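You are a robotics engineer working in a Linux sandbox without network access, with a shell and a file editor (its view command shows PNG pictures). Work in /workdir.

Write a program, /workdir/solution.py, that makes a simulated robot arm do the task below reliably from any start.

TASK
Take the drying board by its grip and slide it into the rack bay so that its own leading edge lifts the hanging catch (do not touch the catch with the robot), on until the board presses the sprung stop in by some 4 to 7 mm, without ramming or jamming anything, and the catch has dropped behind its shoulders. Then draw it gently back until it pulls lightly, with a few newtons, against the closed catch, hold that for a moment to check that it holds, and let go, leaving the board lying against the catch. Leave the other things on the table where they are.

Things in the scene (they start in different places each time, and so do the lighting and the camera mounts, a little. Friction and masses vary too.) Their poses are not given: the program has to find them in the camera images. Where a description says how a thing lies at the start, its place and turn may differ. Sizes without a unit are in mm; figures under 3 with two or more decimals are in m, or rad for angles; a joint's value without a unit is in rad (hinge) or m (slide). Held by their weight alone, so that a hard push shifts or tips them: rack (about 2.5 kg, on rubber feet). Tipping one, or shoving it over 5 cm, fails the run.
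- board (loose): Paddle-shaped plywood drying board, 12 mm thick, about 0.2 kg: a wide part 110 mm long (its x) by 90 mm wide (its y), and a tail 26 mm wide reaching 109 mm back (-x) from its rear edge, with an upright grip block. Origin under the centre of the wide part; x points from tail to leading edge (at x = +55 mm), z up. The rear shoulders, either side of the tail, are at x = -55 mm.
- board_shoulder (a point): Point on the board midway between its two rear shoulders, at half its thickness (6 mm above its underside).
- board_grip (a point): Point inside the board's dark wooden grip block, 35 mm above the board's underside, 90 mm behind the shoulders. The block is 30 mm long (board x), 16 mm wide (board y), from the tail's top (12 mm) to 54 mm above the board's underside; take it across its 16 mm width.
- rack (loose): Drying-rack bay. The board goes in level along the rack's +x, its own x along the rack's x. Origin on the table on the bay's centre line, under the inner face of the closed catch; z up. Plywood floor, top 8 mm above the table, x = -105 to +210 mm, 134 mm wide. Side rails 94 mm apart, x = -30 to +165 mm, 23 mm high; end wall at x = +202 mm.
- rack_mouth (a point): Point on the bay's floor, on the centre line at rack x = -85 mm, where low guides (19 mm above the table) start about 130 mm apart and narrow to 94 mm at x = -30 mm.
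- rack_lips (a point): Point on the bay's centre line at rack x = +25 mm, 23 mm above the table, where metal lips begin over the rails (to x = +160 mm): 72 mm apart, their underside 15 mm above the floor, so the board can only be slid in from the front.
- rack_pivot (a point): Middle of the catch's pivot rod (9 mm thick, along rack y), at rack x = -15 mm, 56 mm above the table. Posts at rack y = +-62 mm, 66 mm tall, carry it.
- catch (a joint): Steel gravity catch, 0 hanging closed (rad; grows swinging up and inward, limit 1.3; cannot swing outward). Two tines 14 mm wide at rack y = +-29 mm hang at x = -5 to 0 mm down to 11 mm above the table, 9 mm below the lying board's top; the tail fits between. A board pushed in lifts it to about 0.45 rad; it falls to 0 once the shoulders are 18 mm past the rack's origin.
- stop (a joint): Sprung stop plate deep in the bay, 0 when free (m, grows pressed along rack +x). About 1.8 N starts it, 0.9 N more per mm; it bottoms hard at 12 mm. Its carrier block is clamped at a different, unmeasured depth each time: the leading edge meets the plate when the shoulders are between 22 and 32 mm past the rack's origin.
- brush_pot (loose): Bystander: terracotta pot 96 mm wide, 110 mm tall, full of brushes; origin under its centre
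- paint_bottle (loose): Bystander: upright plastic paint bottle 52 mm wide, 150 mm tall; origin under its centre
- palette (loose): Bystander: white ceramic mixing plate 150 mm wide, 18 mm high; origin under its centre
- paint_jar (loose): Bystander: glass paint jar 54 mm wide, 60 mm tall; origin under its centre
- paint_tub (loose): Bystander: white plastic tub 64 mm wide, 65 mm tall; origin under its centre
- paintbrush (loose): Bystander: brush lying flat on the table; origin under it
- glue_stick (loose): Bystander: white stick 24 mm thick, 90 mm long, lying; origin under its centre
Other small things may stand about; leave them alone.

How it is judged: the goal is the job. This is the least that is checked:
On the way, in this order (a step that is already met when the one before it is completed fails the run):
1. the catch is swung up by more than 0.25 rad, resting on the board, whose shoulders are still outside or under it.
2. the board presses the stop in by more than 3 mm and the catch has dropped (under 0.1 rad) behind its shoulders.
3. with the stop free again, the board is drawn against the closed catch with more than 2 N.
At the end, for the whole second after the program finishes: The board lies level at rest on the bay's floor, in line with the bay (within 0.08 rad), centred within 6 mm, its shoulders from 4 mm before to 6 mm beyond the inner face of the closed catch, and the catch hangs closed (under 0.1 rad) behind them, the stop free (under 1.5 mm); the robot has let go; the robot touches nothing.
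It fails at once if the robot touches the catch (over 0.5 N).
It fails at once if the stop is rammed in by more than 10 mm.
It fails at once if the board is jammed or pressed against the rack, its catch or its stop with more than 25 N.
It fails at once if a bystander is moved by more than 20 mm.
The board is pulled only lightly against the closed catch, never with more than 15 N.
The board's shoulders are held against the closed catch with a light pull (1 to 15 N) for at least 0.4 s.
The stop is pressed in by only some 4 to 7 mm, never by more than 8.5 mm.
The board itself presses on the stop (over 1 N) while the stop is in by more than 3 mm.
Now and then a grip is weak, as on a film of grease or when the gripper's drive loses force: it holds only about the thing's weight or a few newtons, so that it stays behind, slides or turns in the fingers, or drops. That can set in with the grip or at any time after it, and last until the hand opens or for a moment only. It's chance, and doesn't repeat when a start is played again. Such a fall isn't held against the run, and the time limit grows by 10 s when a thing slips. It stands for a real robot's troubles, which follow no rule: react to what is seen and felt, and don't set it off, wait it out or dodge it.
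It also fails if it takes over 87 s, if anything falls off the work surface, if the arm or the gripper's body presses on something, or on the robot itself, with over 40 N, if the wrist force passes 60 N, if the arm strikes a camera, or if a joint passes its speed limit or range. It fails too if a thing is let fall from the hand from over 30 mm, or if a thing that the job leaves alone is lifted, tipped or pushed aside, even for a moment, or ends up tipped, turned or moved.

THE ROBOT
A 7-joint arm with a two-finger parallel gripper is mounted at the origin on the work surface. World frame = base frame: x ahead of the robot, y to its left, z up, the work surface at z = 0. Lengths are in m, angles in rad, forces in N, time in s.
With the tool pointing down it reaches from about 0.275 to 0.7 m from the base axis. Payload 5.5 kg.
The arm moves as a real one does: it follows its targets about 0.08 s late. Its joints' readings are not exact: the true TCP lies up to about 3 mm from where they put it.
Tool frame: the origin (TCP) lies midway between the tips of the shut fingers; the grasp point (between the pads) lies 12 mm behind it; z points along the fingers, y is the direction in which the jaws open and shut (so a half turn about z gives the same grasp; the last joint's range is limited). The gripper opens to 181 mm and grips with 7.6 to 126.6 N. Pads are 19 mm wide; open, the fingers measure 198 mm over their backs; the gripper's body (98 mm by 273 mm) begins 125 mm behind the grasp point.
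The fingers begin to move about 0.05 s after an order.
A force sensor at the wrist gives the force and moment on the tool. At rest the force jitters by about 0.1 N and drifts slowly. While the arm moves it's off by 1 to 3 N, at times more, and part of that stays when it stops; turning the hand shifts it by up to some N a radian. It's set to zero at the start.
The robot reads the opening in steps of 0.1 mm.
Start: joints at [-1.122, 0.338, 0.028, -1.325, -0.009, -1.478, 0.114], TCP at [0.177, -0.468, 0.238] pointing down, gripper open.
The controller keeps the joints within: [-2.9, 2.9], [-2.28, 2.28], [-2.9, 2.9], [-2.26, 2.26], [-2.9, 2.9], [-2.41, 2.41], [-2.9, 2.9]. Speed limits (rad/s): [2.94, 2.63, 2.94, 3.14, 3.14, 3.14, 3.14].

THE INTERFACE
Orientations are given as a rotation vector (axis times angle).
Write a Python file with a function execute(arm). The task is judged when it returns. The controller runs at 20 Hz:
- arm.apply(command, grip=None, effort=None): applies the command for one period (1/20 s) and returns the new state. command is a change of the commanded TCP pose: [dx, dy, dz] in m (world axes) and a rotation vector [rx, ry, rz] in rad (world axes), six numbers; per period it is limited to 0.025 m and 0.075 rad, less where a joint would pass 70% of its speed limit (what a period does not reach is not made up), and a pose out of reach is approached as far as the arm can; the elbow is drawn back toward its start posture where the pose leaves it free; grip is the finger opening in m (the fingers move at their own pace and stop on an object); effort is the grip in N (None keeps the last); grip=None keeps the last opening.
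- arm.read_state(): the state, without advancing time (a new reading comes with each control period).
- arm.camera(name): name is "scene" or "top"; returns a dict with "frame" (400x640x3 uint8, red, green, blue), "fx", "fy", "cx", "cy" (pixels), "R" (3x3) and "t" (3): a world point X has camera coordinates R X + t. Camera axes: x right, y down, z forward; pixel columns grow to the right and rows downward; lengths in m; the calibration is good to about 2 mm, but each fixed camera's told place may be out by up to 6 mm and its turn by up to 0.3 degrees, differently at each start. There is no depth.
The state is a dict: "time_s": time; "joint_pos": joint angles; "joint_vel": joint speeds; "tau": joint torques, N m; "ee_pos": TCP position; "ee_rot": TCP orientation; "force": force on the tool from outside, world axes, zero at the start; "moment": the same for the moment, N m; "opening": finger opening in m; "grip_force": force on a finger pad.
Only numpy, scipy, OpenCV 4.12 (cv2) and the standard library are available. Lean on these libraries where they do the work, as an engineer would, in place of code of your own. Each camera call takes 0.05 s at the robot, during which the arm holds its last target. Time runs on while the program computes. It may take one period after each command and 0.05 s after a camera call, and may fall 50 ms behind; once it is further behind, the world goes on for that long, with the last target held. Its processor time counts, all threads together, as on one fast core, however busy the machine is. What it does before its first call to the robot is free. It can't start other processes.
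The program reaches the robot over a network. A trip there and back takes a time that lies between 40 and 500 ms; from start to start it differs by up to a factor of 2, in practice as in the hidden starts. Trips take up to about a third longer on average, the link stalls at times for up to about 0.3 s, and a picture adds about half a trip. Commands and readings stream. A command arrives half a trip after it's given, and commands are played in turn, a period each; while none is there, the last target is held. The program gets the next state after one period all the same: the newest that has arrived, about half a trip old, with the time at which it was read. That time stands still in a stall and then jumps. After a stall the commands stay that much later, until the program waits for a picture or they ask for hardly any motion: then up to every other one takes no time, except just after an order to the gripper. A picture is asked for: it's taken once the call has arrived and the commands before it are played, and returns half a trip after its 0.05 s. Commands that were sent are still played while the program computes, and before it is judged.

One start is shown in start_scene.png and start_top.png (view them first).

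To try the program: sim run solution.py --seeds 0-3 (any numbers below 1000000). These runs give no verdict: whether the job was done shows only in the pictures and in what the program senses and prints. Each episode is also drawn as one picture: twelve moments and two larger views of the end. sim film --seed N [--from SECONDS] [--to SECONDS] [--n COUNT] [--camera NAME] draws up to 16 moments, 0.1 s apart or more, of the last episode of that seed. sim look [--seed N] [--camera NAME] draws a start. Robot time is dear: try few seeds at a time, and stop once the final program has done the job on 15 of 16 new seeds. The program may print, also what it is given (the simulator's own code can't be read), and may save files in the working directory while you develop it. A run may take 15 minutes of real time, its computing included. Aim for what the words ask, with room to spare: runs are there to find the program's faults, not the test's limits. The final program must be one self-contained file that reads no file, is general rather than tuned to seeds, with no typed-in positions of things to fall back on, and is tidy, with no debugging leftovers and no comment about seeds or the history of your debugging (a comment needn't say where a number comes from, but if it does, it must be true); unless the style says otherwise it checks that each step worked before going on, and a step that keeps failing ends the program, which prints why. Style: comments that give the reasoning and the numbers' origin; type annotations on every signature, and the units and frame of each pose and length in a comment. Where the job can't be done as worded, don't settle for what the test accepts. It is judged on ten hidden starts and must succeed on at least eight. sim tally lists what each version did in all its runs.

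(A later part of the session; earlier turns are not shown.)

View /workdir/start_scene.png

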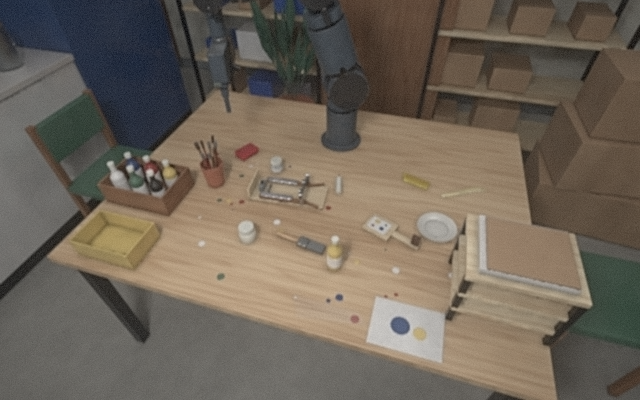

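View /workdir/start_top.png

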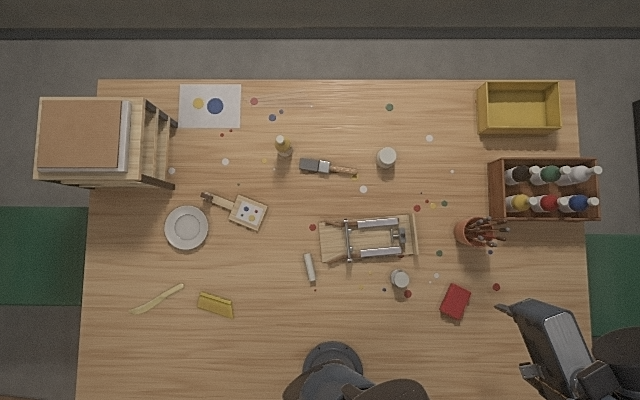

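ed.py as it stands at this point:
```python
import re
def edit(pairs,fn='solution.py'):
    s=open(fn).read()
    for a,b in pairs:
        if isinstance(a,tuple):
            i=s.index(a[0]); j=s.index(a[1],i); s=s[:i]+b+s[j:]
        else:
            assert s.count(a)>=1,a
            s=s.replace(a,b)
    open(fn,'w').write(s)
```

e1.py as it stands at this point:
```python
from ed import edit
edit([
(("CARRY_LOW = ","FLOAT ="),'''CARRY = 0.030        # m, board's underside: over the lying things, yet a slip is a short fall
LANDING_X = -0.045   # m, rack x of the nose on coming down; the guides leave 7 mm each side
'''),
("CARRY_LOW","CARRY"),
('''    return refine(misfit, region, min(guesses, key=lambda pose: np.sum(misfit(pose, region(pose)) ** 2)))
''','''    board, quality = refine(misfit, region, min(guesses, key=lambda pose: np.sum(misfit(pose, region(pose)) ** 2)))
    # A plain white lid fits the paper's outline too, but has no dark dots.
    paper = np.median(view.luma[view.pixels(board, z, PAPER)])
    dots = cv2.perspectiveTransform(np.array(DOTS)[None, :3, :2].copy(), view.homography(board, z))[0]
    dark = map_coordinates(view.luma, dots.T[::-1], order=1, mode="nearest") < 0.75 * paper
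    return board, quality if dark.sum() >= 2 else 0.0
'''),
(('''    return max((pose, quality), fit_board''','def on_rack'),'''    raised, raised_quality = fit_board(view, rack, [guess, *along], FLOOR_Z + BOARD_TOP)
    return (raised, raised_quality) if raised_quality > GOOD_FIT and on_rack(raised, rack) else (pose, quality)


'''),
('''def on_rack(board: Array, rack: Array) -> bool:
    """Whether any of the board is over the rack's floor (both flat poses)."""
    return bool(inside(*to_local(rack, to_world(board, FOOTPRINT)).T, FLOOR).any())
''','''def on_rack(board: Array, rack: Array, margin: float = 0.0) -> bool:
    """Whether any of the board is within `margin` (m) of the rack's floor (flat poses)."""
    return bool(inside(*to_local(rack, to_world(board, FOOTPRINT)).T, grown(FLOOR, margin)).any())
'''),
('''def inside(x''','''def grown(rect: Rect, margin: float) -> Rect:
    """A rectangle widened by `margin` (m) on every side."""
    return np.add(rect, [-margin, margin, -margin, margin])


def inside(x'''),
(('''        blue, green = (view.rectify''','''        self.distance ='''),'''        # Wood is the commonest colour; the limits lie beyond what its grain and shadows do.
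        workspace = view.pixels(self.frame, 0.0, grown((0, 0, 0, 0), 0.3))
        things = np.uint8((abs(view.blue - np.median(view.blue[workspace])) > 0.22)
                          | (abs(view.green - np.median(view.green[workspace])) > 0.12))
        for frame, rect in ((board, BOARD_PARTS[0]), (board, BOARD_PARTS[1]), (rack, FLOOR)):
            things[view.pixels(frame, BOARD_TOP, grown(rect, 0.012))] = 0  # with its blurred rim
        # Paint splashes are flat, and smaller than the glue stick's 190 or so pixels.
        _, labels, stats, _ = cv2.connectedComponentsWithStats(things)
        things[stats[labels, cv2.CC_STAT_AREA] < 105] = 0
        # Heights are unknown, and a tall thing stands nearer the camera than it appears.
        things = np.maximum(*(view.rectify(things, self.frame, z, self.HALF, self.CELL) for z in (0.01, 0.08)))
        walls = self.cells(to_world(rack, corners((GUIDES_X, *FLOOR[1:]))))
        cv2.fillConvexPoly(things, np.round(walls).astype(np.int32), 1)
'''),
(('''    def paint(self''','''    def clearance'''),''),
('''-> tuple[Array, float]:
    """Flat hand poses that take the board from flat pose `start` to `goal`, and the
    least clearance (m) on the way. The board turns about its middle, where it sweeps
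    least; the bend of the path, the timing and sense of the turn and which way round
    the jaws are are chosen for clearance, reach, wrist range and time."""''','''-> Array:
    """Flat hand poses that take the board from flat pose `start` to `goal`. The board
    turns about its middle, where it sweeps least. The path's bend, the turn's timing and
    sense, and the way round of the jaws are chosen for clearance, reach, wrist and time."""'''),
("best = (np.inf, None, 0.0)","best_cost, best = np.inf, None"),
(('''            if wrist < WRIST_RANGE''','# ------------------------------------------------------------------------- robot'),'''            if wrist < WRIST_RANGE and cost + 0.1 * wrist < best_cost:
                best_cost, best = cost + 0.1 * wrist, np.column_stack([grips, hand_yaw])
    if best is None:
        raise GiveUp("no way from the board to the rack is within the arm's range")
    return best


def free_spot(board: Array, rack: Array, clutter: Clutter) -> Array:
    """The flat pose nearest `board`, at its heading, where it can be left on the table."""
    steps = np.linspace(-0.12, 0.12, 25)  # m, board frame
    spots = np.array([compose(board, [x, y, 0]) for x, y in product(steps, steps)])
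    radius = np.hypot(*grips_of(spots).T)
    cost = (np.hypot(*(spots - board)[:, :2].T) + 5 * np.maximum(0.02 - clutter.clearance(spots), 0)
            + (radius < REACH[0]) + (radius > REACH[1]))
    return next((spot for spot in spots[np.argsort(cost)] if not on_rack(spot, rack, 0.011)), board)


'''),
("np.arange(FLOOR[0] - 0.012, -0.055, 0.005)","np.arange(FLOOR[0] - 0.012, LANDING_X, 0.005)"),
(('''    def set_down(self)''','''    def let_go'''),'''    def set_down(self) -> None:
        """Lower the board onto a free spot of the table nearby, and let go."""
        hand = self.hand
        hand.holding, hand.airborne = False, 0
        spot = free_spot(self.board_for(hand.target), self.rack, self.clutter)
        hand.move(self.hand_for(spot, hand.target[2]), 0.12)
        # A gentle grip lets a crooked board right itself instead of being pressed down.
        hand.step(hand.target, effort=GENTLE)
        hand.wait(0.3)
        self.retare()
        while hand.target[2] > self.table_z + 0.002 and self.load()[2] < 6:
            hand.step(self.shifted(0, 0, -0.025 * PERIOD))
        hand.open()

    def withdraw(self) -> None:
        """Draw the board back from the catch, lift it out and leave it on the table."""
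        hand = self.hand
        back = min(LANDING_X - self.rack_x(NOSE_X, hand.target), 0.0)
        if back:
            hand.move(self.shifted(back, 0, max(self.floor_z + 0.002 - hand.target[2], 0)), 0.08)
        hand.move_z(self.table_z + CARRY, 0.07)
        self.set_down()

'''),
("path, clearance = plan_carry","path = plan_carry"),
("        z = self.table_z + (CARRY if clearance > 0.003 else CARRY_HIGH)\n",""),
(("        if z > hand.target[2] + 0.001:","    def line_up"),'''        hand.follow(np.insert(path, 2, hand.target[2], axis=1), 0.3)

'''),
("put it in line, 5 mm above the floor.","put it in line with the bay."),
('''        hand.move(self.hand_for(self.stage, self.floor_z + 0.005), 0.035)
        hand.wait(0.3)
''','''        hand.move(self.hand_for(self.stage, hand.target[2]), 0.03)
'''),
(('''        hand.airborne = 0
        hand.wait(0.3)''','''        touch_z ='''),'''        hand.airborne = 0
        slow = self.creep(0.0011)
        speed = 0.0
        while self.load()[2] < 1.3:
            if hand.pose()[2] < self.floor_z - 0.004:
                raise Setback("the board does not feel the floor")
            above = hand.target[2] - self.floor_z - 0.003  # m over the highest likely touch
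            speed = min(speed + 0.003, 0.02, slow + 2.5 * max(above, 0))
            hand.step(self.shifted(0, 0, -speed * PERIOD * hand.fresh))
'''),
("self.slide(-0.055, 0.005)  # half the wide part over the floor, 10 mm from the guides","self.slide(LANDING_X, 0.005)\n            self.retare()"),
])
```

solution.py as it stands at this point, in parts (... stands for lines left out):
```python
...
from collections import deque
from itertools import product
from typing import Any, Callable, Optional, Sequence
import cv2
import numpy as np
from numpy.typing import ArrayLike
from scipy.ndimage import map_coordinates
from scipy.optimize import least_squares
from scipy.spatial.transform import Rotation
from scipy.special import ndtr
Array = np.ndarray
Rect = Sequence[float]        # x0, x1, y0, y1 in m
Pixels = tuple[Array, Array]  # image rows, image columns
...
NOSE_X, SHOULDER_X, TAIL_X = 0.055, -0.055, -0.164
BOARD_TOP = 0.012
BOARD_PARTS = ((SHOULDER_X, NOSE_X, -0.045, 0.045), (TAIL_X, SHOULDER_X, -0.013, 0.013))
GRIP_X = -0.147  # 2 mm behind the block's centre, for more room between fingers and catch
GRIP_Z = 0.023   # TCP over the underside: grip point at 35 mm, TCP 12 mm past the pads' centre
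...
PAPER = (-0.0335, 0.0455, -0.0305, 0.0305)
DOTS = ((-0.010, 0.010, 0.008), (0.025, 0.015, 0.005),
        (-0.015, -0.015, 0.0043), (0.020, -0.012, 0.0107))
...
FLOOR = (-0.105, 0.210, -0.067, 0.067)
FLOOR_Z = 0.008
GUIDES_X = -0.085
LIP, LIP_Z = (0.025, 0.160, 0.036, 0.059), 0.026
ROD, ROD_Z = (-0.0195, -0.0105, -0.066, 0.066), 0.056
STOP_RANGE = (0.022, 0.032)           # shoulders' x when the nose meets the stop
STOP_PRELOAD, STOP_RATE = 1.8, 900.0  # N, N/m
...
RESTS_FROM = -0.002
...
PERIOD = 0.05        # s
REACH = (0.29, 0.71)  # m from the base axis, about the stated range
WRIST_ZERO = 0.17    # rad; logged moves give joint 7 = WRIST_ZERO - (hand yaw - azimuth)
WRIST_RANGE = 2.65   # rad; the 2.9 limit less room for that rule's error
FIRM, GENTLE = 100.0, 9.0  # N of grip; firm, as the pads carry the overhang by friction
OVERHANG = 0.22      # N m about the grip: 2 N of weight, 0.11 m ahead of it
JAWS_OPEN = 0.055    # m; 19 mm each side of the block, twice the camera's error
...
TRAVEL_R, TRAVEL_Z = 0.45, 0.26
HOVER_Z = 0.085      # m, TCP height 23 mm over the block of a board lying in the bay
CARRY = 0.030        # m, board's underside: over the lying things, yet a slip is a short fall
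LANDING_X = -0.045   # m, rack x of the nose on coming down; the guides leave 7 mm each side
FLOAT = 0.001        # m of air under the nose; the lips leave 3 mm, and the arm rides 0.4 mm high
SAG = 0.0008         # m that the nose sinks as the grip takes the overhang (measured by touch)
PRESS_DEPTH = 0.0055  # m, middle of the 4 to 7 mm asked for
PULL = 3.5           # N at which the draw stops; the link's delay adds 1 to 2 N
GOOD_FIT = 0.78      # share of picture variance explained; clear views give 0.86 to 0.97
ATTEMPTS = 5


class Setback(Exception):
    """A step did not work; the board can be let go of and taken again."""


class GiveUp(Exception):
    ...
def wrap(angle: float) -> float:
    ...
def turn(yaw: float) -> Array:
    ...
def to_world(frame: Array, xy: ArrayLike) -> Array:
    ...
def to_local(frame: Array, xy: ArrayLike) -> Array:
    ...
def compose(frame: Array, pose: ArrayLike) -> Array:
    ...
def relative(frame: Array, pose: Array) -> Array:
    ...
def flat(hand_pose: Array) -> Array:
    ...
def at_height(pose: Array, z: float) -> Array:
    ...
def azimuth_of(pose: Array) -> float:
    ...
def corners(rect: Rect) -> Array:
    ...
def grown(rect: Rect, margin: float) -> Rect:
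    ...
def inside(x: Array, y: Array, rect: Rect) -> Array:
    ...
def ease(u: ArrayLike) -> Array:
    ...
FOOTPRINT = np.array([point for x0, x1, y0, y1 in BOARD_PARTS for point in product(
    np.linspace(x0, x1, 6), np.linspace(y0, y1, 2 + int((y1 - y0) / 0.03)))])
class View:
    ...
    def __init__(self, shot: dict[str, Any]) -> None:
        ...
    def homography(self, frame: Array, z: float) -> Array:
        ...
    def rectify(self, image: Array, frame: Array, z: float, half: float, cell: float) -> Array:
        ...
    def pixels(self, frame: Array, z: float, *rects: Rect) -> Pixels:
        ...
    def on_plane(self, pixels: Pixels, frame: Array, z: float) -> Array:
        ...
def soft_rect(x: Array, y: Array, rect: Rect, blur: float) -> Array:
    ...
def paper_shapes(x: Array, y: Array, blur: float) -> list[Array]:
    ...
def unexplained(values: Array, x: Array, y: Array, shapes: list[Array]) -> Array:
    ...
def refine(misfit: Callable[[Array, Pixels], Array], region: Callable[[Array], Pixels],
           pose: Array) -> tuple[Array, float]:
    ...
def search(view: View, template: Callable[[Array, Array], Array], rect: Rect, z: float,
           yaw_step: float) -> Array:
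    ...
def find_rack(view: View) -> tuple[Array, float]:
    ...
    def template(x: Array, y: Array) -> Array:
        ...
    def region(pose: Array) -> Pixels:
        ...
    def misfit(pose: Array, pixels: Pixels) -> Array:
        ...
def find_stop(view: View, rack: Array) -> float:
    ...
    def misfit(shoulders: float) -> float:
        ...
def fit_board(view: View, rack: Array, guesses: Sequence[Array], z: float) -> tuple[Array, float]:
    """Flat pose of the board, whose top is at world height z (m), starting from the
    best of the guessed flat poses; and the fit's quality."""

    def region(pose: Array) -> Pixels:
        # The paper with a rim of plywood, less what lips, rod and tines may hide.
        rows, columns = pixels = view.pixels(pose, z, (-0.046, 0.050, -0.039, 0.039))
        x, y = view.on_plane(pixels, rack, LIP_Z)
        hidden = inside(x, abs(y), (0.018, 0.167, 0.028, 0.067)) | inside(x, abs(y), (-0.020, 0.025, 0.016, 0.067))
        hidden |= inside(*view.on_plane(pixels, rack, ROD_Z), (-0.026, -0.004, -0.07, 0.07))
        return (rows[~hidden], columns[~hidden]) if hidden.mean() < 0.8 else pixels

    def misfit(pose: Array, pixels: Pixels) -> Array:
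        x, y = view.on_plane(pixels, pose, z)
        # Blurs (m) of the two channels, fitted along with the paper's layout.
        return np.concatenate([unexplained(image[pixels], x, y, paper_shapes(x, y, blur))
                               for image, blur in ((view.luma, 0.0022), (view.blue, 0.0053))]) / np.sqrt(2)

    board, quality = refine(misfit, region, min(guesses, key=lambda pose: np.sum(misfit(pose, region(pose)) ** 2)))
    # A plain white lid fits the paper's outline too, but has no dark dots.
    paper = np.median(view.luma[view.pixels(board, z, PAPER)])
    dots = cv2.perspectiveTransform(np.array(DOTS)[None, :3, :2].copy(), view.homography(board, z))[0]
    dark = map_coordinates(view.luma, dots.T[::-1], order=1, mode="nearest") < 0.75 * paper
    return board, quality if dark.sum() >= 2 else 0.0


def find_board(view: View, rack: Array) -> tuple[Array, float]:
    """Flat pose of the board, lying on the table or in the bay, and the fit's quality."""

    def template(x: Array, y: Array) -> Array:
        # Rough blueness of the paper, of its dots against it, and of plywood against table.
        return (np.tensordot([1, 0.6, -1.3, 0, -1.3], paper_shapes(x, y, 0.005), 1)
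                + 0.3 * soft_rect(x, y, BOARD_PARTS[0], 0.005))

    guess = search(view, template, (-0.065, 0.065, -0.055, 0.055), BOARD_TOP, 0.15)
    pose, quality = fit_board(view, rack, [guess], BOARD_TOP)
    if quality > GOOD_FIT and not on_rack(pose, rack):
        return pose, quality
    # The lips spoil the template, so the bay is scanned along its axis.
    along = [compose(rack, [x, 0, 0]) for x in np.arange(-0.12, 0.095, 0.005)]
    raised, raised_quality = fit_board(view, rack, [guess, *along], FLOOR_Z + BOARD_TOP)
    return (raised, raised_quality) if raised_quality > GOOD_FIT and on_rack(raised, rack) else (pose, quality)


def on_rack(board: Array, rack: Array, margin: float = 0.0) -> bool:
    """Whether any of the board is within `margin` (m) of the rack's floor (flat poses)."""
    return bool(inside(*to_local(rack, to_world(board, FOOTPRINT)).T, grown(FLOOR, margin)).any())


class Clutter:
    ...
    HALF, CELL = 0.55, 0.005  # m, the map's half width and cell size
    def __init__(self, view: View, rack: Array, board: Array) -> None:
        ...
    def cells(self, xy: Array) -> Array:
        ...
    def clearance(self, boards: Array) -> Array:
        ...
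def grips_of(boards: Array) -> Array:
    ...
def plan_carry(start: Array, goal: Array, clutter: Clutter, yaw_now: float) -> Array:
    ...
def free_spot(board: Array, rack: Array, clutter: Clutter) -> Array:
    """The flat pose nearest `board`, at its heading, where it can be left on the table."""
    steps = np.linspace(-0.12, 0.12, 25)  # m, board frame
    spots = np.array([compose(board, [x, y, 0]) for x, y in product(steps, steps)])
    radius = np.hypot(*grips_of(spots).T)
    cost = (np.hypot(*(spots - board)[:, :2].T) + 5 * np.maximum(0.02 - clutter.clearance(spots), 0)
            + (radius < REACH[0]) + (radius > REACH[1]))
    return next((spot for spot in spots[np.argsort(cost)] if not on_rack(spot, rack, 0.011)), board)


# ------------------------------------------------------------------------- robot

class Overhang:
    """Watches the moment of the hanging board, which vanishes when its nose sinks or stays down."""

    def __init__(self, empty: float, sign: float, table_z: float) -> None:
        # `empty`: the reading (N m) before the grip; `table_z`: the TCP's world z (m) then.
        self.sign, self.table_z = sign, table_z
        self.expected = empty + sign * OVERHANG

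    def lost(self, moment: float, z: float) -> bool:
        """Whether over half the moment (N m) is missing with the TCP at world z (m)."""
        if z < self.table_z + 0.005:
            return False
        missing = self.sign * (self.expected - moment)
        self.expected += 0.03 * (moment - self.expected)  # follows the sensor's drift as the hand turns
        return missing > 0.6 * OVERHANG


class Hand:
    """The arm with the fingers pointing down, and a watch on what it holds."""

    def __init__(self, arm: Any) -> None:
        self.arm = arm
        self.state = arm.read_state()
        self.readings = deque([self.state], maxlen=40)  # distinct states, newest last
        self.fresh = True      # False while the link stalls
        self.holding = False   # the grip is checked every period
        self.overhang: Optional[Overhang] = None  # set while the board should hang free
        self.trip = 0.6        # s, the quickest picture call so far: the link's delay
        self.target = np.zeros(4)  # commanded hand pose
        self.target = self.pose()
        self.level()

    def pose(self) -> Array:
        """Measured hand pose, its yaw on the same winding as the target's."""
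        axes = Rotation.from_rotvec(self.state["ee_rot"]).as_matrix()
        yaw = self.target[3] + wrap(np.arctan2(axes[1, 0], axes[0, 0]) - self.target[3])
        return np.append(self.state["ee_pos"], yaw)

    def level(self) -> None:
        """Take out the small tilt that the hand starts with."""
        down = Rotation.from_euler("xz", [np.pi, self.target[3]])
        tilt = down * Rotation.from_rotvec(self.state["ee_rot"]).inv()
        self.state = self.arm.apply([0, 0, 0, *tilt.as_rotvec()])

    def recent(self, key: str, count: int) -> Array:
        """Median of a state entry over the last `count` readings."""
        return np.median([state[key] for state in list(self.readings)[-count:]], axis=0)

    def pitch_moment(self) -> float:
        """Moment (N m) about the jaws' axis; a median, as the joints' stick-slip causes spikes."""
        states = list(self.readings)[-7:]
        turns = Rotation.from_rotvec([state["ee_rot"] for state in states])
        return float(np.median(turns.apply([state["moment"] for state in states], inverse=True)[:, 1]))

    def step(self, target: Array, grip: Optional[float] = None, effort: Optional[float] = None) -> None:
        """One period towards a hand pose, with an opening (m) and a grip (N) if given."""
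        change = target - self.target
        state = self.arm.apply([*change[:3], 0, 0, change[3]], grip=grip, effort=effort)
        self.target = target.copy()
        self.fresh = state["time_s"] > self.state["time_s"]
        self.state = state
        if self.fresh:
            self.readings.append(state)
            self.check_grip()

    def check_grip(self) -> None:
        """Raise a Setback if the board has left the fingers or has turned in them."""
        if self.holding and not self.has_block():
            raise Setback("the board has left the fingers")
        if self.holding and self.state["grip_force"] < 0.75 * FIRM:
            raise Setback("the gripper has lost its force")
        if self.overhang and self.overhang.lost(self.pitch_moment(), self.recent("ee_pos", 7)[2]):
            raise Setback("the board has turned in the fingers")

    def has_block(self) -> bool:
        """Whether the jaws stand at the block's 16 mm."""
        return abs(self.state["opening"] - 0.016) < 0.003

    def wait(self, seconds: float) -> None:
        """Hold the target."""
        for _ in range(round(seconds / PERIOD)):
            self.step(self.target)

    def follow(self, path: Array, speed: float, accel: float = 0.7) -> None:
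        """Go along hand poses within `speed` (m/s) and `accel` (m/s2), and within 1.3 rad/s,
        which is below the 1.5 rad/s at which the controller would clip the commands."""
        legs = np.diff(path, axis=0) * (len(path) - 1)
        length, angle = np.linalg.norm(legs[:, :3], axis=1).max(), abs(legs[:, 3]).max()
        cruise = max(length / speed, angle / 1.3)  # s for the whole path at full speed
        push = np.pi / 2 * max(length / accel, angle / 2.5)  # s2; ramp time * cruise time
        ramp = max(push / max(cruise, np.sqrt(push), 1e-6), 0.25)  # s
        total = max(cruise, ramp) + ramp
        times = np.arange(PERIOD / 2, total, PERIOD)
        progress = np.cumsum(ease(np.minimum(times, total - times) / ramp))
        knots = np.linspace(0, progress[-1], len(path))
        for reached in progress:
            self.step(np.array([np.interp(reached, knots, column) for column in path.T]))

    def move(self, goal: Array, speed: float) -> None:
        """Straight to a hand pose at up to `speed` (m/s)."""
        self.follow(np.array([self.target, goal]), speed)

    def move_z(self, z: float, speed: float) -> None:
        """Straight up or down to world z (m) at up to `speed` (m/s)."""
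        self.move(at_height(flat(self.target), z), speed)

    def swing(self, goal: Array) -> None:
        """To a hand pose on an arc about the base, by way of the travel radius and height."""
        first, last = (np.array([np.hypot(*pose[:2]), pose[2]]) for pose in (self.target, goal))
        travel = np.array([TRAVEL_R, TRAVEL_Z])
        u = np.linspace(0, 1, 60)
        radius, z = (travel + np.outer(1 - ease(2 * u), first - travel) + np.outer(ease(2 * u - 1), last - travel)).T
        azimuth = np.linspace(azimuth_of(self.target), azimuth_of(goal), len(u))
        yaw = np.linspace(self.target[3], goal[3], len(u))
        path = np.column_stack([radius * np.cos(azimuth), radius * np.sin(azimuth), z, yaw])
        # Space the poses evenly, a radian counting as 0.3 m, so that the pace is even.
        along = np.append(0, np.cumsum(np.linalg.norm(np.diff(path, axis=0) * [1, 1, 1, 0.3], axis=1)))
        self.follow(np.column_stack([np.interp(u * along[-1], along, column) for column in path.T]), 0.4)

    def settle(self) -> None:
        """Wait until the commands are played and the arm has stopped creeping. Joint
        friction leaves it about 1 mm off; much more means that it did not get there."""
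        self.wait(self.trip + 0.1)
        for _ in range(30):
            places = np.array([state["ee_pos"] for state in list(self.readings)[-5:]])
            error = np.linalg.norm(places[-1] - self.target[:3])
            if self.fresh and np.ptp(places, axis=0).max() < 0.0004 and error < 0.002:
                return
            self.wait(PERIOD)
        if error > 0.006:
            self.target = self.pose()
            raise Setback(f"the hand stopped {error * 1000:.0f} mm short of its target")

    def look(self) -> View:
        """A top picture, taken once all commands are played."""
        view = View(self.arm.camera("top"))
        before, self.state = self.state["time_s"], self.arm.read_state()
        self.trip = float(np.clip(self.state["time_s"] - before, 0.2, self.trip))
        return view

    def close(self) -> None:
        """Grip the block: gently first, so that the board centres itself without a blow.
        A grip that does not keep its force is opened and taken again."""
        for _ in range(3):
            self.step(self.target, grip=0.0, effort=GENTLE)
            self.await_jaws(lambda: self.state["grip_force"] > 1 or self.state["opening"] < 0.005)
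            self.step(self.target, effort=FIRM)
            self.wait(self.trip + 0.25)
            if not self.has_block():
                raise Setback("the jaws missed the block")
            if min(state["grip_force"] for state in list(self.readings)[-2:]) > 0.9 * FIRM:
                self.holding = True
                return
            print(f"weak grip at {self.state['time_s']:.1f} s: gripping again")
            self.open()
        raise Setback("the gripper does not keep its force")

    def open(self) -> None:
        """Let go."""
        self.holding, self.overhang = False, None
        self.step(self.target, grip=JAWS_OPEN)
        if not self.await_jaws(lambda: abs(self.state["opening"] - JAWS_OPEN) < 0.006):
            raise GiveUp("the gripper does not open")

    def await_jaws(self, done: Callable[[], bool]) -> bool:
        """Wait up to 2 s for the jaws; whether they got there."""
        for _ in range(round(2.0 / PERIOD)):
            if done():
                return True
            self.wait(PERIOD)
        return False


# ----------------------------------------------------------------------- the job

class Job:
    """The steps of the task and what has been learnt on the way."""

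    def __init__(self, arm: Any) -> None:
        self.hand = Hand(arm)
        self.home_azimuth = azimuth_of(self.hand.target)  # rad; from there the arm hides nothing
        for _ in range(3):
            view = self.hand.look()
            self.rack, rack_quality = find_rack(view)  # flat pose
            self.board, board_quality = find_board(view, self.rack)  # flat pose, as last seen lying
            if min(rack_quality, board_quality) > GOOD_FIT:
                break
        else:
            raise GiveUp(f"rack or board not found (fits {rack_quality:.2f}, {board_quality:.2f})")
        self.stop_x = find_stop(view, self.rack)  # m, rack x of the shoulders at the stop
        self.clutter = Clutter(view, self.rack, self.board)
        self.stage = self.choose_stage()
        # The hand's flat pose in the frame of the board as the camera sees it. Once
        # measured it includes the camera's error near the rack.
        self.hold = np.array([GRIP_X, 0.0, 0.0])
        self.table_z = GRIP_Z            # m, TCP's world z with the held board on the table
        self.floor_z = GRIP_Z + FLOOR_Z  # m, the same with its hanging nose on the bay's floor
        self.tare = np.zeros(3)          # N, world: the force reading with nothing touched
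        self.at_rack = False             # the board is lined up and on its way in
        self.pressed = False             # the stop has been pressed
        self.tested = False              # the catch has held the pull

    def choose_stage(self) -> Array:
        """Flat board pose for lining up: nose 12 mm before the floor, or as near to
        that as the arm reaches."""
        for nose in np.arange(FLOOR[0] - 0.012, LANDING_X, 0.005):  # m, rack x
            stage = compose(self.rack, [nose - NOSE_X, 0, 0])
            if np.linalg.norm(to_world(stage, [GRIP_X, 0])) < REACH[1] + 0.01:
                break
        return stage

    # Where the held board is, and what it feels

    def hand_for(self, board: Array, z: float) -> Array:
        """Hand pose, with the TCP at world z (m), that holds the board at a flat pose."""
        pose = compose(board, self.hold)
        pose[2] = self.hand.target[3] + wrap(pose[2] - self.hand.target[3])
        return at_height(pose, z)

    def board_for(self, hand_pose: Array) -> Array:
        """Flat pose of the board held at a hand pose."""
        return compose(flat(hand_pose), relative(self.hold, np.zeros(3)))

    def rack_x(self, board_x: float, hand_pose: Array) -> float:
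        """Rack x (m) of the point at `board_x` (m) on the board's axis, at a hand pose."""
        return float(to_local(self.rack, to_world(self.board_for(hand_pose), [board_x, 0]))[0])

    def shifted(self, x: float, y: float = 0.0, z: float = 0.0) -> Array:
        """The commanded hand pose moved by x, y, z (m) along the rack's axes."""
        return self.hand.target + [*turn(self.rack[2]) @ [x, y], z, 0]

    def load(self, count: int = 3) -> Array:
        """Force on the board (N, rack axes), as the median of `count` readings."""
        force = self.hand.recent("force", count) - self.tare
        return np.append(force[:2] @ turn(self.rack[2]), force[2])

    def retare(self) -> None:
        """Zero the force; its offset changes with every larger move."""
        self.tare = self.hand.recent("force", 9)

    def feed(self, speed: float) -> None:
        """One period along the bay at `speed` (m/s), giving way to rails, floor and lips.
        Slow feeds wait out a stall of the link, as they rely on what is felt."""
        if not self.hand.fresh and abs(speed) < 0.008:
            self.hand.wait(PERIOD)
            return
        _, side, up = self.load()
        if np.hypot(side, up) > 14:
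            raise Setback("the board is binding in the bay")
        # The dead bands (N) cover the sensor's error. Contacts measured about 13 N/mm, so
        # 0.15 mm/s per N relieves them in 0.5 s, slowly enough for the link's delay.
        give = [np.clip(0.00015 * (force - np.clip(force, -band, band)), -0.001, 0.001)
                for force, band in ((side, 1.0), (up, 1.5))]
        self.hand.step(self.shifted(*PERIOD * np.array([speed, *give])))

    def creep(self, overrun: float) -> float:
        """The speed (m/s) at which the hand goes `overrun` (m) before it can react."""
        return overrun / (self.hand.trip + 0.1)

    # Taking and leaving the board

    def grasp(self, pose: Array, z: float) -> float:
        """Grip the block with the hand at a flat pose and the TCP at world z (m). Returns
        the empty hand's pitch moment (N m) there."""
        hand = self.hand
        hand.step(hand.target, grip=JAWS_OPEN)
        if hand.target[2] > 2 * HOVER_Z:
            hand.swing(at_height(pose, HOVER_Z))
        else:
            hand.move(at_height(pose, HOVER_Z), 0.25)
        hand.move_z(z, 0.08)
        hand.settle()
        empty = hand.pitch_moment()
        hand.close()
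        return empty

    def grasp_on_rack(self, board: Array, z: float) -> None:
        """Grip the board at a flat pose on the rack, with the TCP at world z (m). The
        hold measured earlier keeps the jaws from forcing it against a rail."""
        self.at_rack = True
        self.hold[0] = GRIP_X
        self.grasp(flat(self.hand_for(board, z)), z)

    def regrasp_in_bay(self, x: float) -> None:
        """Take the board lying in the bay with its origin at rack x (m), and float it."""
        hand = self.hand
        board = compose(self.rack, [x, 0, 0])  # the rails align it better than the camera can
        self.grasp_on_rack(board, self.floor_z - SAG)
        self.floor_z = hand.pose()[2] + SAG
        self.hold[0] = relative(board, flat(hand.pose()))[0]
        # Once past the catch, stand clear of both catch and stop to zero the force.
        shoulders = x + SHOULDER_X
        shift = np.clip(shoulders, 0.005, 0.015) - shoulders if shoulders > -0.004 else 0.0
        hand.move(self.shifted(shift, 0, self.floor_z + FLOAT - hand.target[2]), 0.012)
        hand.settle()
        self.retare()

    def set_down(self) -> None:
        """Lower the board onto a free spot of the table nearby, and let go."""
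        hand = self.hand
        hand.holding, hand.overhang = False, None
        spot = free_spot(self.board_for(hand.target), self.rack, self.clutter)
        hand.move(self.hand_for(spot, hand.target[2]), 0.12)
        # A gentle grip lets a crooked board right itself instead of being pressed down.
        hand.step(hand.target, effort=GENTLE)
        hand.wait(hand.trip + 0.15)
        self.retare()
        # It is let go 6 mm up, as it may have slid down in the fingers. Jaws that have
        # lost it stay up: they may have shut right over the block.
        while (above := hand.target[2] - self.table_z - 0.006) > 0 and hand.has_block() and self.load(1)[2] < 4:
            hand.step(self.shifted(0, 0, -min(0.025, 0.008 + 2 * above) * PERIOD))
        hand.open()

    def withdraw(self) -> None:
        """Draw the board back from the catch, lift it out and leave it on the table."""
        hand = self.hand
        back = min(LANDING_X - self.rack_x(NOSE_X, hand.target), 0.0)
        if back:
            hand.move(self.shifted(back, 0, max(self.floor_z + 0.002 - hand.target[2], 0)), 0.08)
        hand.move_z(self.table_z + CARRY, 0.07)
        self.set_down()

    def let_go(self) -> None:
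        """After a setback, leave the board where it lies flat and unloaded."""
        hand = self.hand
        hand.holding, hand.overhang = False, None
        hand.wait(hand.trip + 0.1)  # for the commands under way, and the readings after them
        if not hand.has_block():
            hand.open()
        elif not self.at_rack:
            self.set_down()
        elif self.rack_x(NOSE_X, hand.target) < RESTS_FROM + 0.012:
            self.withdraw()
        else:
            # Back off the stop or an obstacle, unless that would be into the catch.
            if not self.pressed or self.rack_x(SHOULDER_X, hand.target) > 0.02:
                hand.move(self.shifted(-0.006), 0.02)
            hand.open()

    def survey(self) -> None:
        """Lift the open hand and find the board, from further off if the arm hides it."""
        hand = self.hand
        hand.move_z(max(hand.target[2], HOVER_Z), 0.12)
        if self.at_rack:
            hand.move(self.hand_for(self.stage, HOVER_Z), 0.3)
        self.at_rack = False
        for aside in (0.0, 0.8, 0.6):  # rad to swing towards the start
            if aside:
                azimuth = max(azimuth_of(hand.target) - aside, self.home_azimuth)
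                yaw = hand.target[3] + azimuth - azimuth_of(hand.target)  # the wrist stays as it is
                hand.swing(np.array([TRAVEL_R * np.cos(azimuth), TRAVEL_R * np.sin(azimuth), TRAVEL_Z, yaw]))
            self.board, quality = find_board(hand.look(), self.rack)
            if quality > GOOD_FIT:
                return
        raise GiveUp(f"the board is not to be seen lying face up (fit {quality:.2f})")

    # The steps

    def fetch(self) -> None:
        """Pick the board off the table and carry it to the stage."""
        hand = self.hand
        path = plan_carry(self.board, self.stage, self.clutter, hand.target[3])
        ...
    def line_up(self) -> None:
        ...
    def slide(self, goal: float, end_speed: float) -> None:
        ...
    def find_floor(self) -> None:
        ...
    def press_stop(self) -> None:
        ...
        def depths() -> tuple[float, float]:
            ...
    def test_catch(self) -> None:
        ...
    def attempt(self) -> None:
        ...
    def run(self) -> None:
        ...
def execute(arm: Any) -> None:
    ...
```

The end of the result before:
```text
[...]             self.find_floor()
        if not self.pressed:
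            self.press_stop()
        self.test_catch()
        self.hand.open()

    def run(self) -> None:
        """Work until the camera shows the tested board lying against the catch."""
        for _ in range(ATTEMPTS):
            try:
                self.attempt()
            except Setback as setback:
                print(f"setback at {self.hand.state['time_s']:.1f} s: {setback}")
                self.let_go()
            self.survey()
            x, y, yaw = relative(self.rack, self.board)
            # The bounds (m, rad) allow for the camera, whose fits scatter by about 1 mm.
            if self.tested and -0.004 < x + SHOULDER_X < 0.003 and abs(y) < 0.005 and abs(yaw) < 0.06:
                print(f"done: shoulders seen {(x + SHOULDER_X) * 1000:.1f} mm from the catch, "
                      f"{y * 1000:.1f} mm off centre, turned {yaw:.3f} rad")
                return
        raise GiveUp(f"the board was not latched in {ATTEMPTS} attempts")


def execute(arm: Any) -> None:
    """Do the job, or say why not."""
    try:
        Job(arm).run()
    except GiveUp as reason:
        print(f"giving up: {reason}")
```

```bash
cd /workdir; cat > t7.py <<'E'
from solution import *
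import pickle,glob
for f in glob.glob('logs/r*.pkl'):
    L=pickle.load(open(f,'rb')); r=L['rack']; out=[]
    for i,c in L['pic'][1:]:
        name=[n for n,k in L['mark'] if k<=i][-1]; v=View(c)
        if name=='line_up':
            st=compose(r,[-.172,0,0]); q=fit_board(v,r,[compose(st,[x,y,0]) for x,y in product(np.linspace(-.012,.012,5),repeat=2)],.042)[1]
        else: q=find_board(v,r)[1]
        out.append('%s %.2f'%(name[0],q))
    print(f,'rack %.2f'%find_rack(View(L['pic'][0][1]))[1],out)
E
python3 t7.py; sim run solution.py --seeds 100-105
```

```text
logs/r48051228.pkl rack 0.90 ['l 0.96', 's 0.97']
logs/r59211391.pkl rack 0.88 ['s 0.96', 's 0.96', 'l 0.98', 's 0.97']
logs/r61722043.pkl rack 0.87 ['l 0.96', 's 0.98']
logs/r61051642.pkl rack 0.88 ['l 0.97', 's 0.78', 's 0.98']
logs/r58391900.pkl rack 0.89 ['l 0.97', 's 0.98']
logs/r62680710.pkl rack 0.91 ['l 0.95', 's 0.95']
logs/r47620278.pkl rack 0.91 ['s 0.97', 'l 0.98', 's 0.98']
logs/r47820766.pkl rack 0.87 ['s 0.96', 'l 0.95', 's 0.95', 's 0.97', 'l 0.97', 's 0.98']
logs/r63031507.pkl rack 0.89 ['s 0.00', 's 0.96', 's 0.00', 's 0.96', 'l 0.92', 's 0.98', 's 0.98']
logs/r50230048.pkl rack 0.92 ['l 0.95', 's 0.91', 'l 0.95', 's 0.98']
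logs/r62621326.pkl rack 0.86 ['l 0.97', 's 0.98', 's 0.98']
logs/r61351061.pkl rack 0.87 ['s 0.00', 's 0.96', 'l 0.96', 's 0.98']
logs/r49871870.pkl rack 0.88 ['s 0.00', 's 0.96', 'l 0.93', 's 0.96']
logs/r58401466.pkl rack 0.91 ['l 0.92', 's 0.97', 's 0.97']
seed 100: ran (42.45 s, 0.36 s of it while the program computed)
  peaks (forces smoothed over 0.04 s; joint_speed as a share of its limit): {'wrist_N': 6.24, 'joint_speed': 0.28}
  printed:
    stop pressed 4.8 mm by travel, 5.0 mm by force; felt at 28.0 mm, seen at 28.3 mm
    catch held 5.2 N with the shoulders at -1.0 mm
    done: shoulders seen -0.3 mm from the catch, 0.2 mm off centre, turned -0.017 rad
seed 101: ran (44.12 s, 0.38 s of it while the program computed)
  peaks (forces smoothed over 0.04 s; joint_speed as a share of its limit): {'wrist_N': 7.2, 'joint_speed': 0.26}
  printed:
    stop pressed 5.3 mm by travel, 5.4 mm by force; felt at 30.8 mm, seen at 32.8 mm
    catch held 6.0 N with the shoulders at -1.2 mm
    done: shoulders seen -0.9 mm from the catch, 1.3 mm off centre, turned 0.004 rad
seed 102: ran (45.17 s, 0.33 s of it while the program computed)
  peaks (forces smoothed over 0.04 s; joint_speed as a share of its limit): {'wrist_N': 8.62, 'joint_speed': 0.27}
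  printed:
    weak grip at 6.2 s: gripping again
    stop pressed 5.2 mm by travel, 5.1 mm by force; felt at 30.8 mm, seen at 33.0 mm
    catch held 7.7 N with the shoulders at -1.5 mm
    done: shoulders seen -0.5 mm from the catch, 1.0 mm off centre, turned -0.003 rad
seed 103: ran (42.29 s, 0.32 s of it while the program computed)
  peaks (forces smoothed over 0.04 s; joint_speed as a share of its limit): {'wrist_N': 6.68, 'joint_speed': 0.38}
  printed:
    stop pressed 5.4 mm by travel, 5.4 mm by force; felt at 29.1 mm, seen at 27.0 mm
    catch held 5.4 N with the shoulders at -2.1 mm
    done: shoulders seen -0.8 mm from the catch, 1.7 mm off centre, turned 0.003 rad
seed 104: ran (42.88 s, 0.43 s of it while the program computed)
  peaks (forces smoothed over 0.04 s; joint_speed as a share of its limit): {'wrist_N': 6.58, 'joint_speed': 0.33}
  printed:
    stop pressed 5.3 mm by travel, 5.0 mm by force; felt at 28.0 mm, seen at 28.8 mm
    catch held 5.2 N with the shoulders at -0.8 mm
    done: shoulders seen -1.2 mm from the catch, 1.9 mm off centre, turned 0.007 rad
seed 105: ran (52.71 s, 0.47 s of it while the program computed)
  peaks (forces smoothed over 0.04 s; joint_speed as a share of its limit): {'wrist_N': 6.58, 'joint_speed': 0.21}
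  printed:
    setback at 9.2 s: the gripper has lost its force
    stop pressed 5.4 mm by travel, 5.3 mm by force; felt at 25.7 mm, seen at 23.0 mm
    catch held 5.6 N with the shoulders at -2.3 mm
    done: shoulders seen -0.1 mm from the catch, -0.7 mm off centre, turned -0.002 rad
seed 100 drawn, picture: /workdir/pics/film_34_100.png
seed 101 drawn, picture: /workdir/pics/film_34_101.png
seed 102 drawn, picture: /workdir/pics/film_34_102.png
seed 103 drawn, picture: /workdir/pics/film_34_103.png
seed 104 drawn, picture: /workdir/pics/film_34_104.png
seed 105 drawn, picture: /workdir/pics/film_34_105.png
6 run
```

```bash
cd /workdir; cat > t8.py <<'E'
from solution import *
import pickle
L=pickle.load(open('logs/r61051642.pkl','rb')); r=L['rack']; c=L['pic'][2][1]; v=View(c)
along=[compose(r,[x,0,0]) for x in np.arange(-.12,.095,.005)]
b,q=fit_board(v,r,along,.02); print(relative(r,b),q,find_board(v,r))
im=v.rectify(c['frame'],r,.02,.2,.0003)[400:930]; bl=v.rectify(v.blue,r,.02,.2,.0003)[400:930]
cv2.imwrite('a.png',np.vstack([im[...,::-1],np.repeat(np.clip(200+bl*300,0,255).astype('u1')[...,None],3,2)]))
E
python3 t8.py
```

View /workdir/a.png

```text
[-0.01348763  0.0011848   0.00109743] 0.7829716173065278 (array([ 0.61220032, -0.15085654, -1.60560204]), np.float64(0.7829716173065278))
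```

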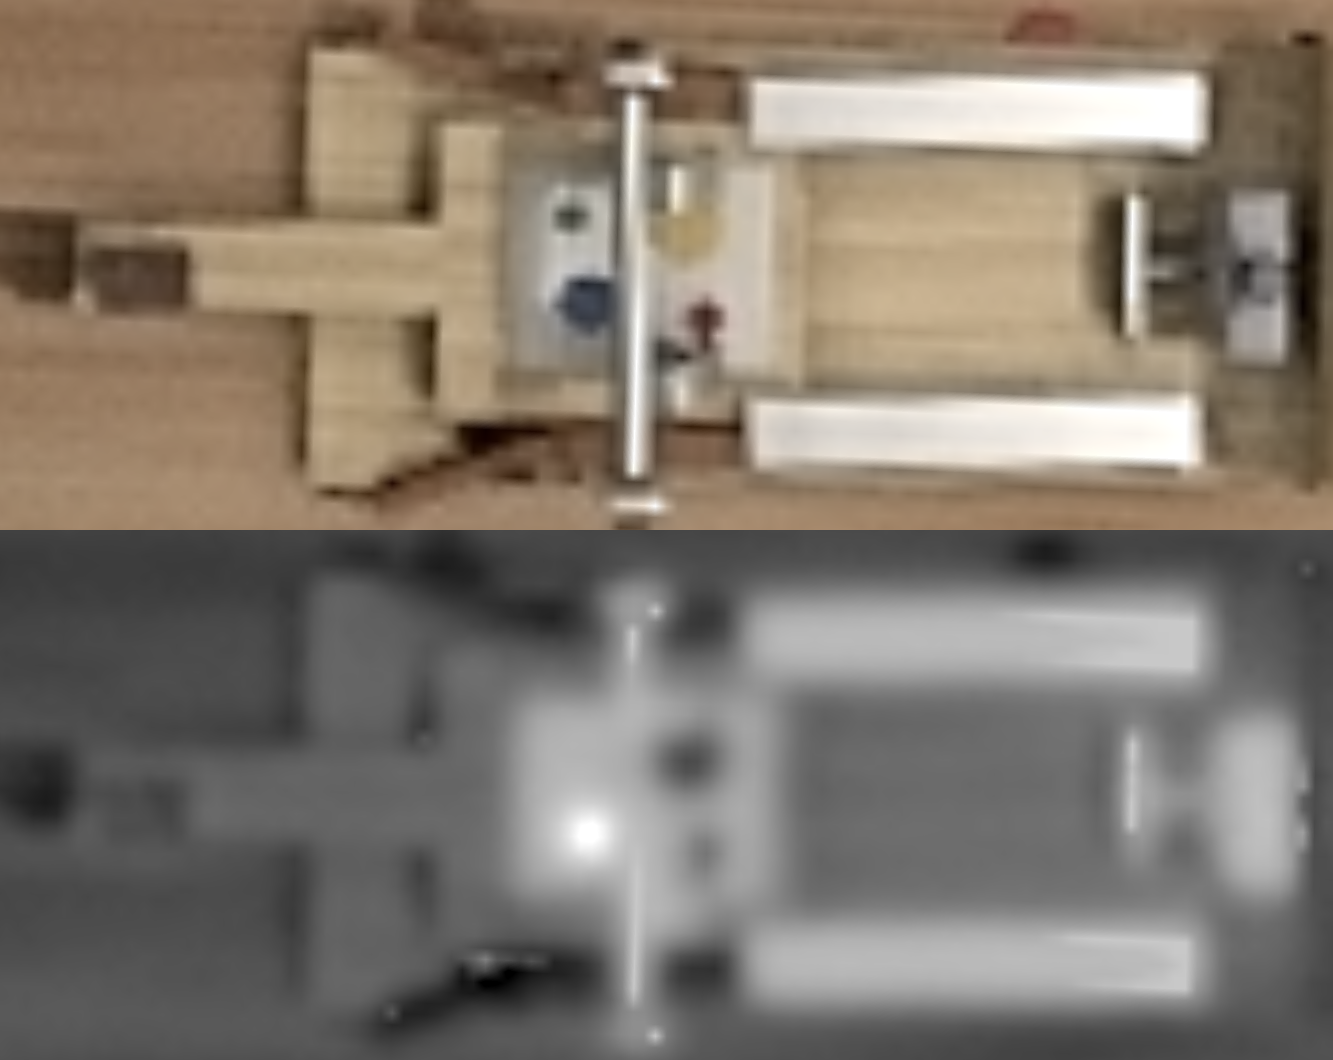

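```bash
cd /workdir; cat > e6.py <<'E'
from ed import edit
edit([
(("    board, quality = refine(misfit, region, min(","def find_board"),'''    return refine(misfit, region, min(guesses, key=lambda pose: np.sum(misfit(pose, region(pose)) ** 2)))


def has_dots(view: View, board: Array) -> bool:
    """Whether two of the three dark dots show on a board lying on the table at a flat
    pose. A plain white lid fits the paper's outline too."""
    paper = np.median(view.luma[view.pixels(board, BOARD_TOP, PAPER)])
    dots = cv2.perspectiveTransform(np.array([[dot[:2] for dot in DOTS[:3]]]), view.homography(board, BOARD_TOP))[0]
    return bool(np.sum(map_coordinates(view.luma, dots.T[::-1], order=1, mode="nearest") < 0.75 * paper) >= 2)


'''),
('''def find_board(view: View, rack: Array) -> tuple[Array, float]:
    """Flat pose of the board, lying on the table or in the bay, and the fit's quality."""''','''def find_board(view: View, rack: Array) -> Optional[Array]:
    """Flat pose of the board, lying on the table or on the rack; None if it is not seen."""'''),
(("    if quality > GOOD_FIT and not on_rack(pose","    # The lips spoil"),'''    found = pose if quality > GOOD_FIT and has_dots(view, pose) else None
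    if found is not None and not on_rack(found, rack):
        return found
'''),
(("    raised, raised_quality =","def on_rack"),'''    pose, quality = fit_board(view, rack, along if found is None else [found, *along], FLOOR_Z + BOARD_TOP)
    return pose if quality > SHADED_FIT and on_rack(pose, rack) else found


'''),
("ATTEMPTS = 5","SHADED_FIT = 0.62    # the same for the board under the catch, which shades and hides the paper\nATTEMPTS = 5"),
(("            self.rack, rack_quality","        self.stop_x ="),'''            self.rack, quality = find_rack(view)      # flat pose
            self.board = find_board(view, self.rack)  # flat pose, as last seen lying
            if quality > GOOD_FIT and self.board is not None:
                break
        else:
            raise GiveUp("the board was not found" if quality > GOOD_FIT else "the rack was not found")
'''),
(("            self.board, quality = find_board(hand.look()","    # The steps"),'''            self.board = find_board(hand.look(), self.rack)
            if self.board is not None:
                return
        raise GiveUp("the board is not to be seen lying face up")

'''),
])
E
python3 e6.py; cat > snap.py <<'E'
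_feed=Job.feed; _last=[-1]
def feed(self,speed):
    n=self.rack_x(NOSE_X,self.hand.target)
    if speed>0 and -.04<n<.11 and n-_last[0]>.008: _last[0]=n; self.hand.arm.camera('top')
    _feed(self,min(speed,.015) if n>-.04 else speed)
Job.feed=feed
E
cat solution.py wrap.py snap.py > dev.py; sim run dev.py --seeds 13
cat > t9.py <<'E'
from solution import *
import pickle,glob
np.set_printoptions(precision=3,suppress=True)
def bay(v,r): return fit_board(v,r,[compose(r,[x,0,0]) for x in np.arange(-.12,.095,.005)],.02)
L=pickle.load(open('logs/r50230048.pkl','rb')); r=L['rack']
for i,c in L['pic'][2:]:
    v=View(c); b,q=bay(v,r); f=find_board(v,r); print('%.1f'%((to_local(r,L['s'][i-1][0][:2])[0]+.147)*1e3),relative(r,b)*[1e3,1e3,1],round(q,2),None if f is None else relative(r,f)*[1e3,1e3,1])
qs=[]
for f in glob.glob('logs/r*.pkl'):
    L=pickle.load(open(f,'rb')); r=L['rack']
    for i,c in L['pic']:
        v=View(c); b=find_board(v,r)
        if b is None or not on_rack(b,r,.03): qs.append(bay(v,r)[1])
print(np.sort(qs))
E
python3 t9.py
```

```text
seed 13: ran (52.43 s, 0.54 s of it while the program computed)
  peaks (forces smoothed over 0.04 s; joint_speed as a share of its limit): {'wrist_N': 6.95, 'joint_speed': 0.28}
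  printed:
    weak grip at 6.5 s: gripping again
    stop pressed 5.6 mm by travel, 5.4 mm by force; felt at 28.3 mm, seen at 27.0 mm
    catch held 5.8 N with the shoulders at -1.5 mm
    done: shoulders seen 1.1 mm from the catch, 0.6 mm off centre, turned -0.005 rad
    logs/r50230048.pkl trip 0.20 floor-table 8.9 hold [-1.4590e-01 -2.4000e-03 -3.1405e+00]
    __init__@0.0 fetch@0.5 line_up@11.6 slide@13.4 find_floor@17.9 press_stop@21.8 test_catch@40.9 survey@48.7
seed 13 drawn, picture: /workdir/pics/film_35_13.png
1 run
-95.0 [-98.015  -0.197   0.003] 0.96 [-98.015  -0.197   0.003]
-86.7 [-87.134   0.544  -0.006] 0.97 [-87.134   0.544  -0.006]
-78.5 [-78.681   0.226  -0.011] 0.96 [-78.681   0.226  -0.011]
-70.2 [-70.388   0.23   -0.01 ] 0.95 [-70.388   0.23   -0.01 ]
-62.0 [-61.928   0.241   0.   ] 0.95 [-61.928   0.241   0.   ]
-53.7 [-53.709   0.14   -0.   ] 0.95 [-53.709   0.14   -0.   ]
-45.5 [-45.568   0.345  -0.003] 0.92 [-45.568   0.345  -0.003]
-37.2 [-37.719  -0.092  -0.017] 0.87 [-37.719  -0.092  -0.017]
-29.2 [-27.929   0.162  -0.026] 0.84 [-27.929   0.162  -0.026]
-20.9 [-20.708   0.336   0.002] 0.85 [-20.708   0.336   0.002]
-12.7 [-13.432  -0.021  -0.01 ] 0.83 [-13.432  -0.021  -0.01 ]
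-4.4 [-4.48   0.723 -0.026] 0.82 [-4.48   0.723 -0.026]
3.8 [ 4.153  0.728 -0.027] 0.94 [ 4.153  0.728 -0.027]
12.1 [12.478  0.205 -0.003] 0.98 [12.478  0.205 -0.003]
20.3 [20.506  0.462 -0.005] 0.98 [20.506  0.462 -0.005]
28.6 [29.066  0.596 -0.014] 0.97 [29.066  0.596 -0.014]
36.8 [37.232  0.688 -0.015] 0.98 [37.232  0.688 -0.015]
45.1 [45.643  0.534 -0.008] 0.97 [45.643  0.534 -0.008]
53.3 [53.898  0.497 -0.01 ] 0.97 [53.898  0.497 -0.01 ]
-170.9 [56.058  0.573 -0.005] 0.98 [56.058  0.573 -0.005]
[0.497 0.536 0.544 0.546 0.556 0.573 0.586 0.589 0.59  0.593 0.604 0.605
 0.67  0.673 0.676 0.69  0.702 0.711 0.721 0.734 0.743 0.803]
```

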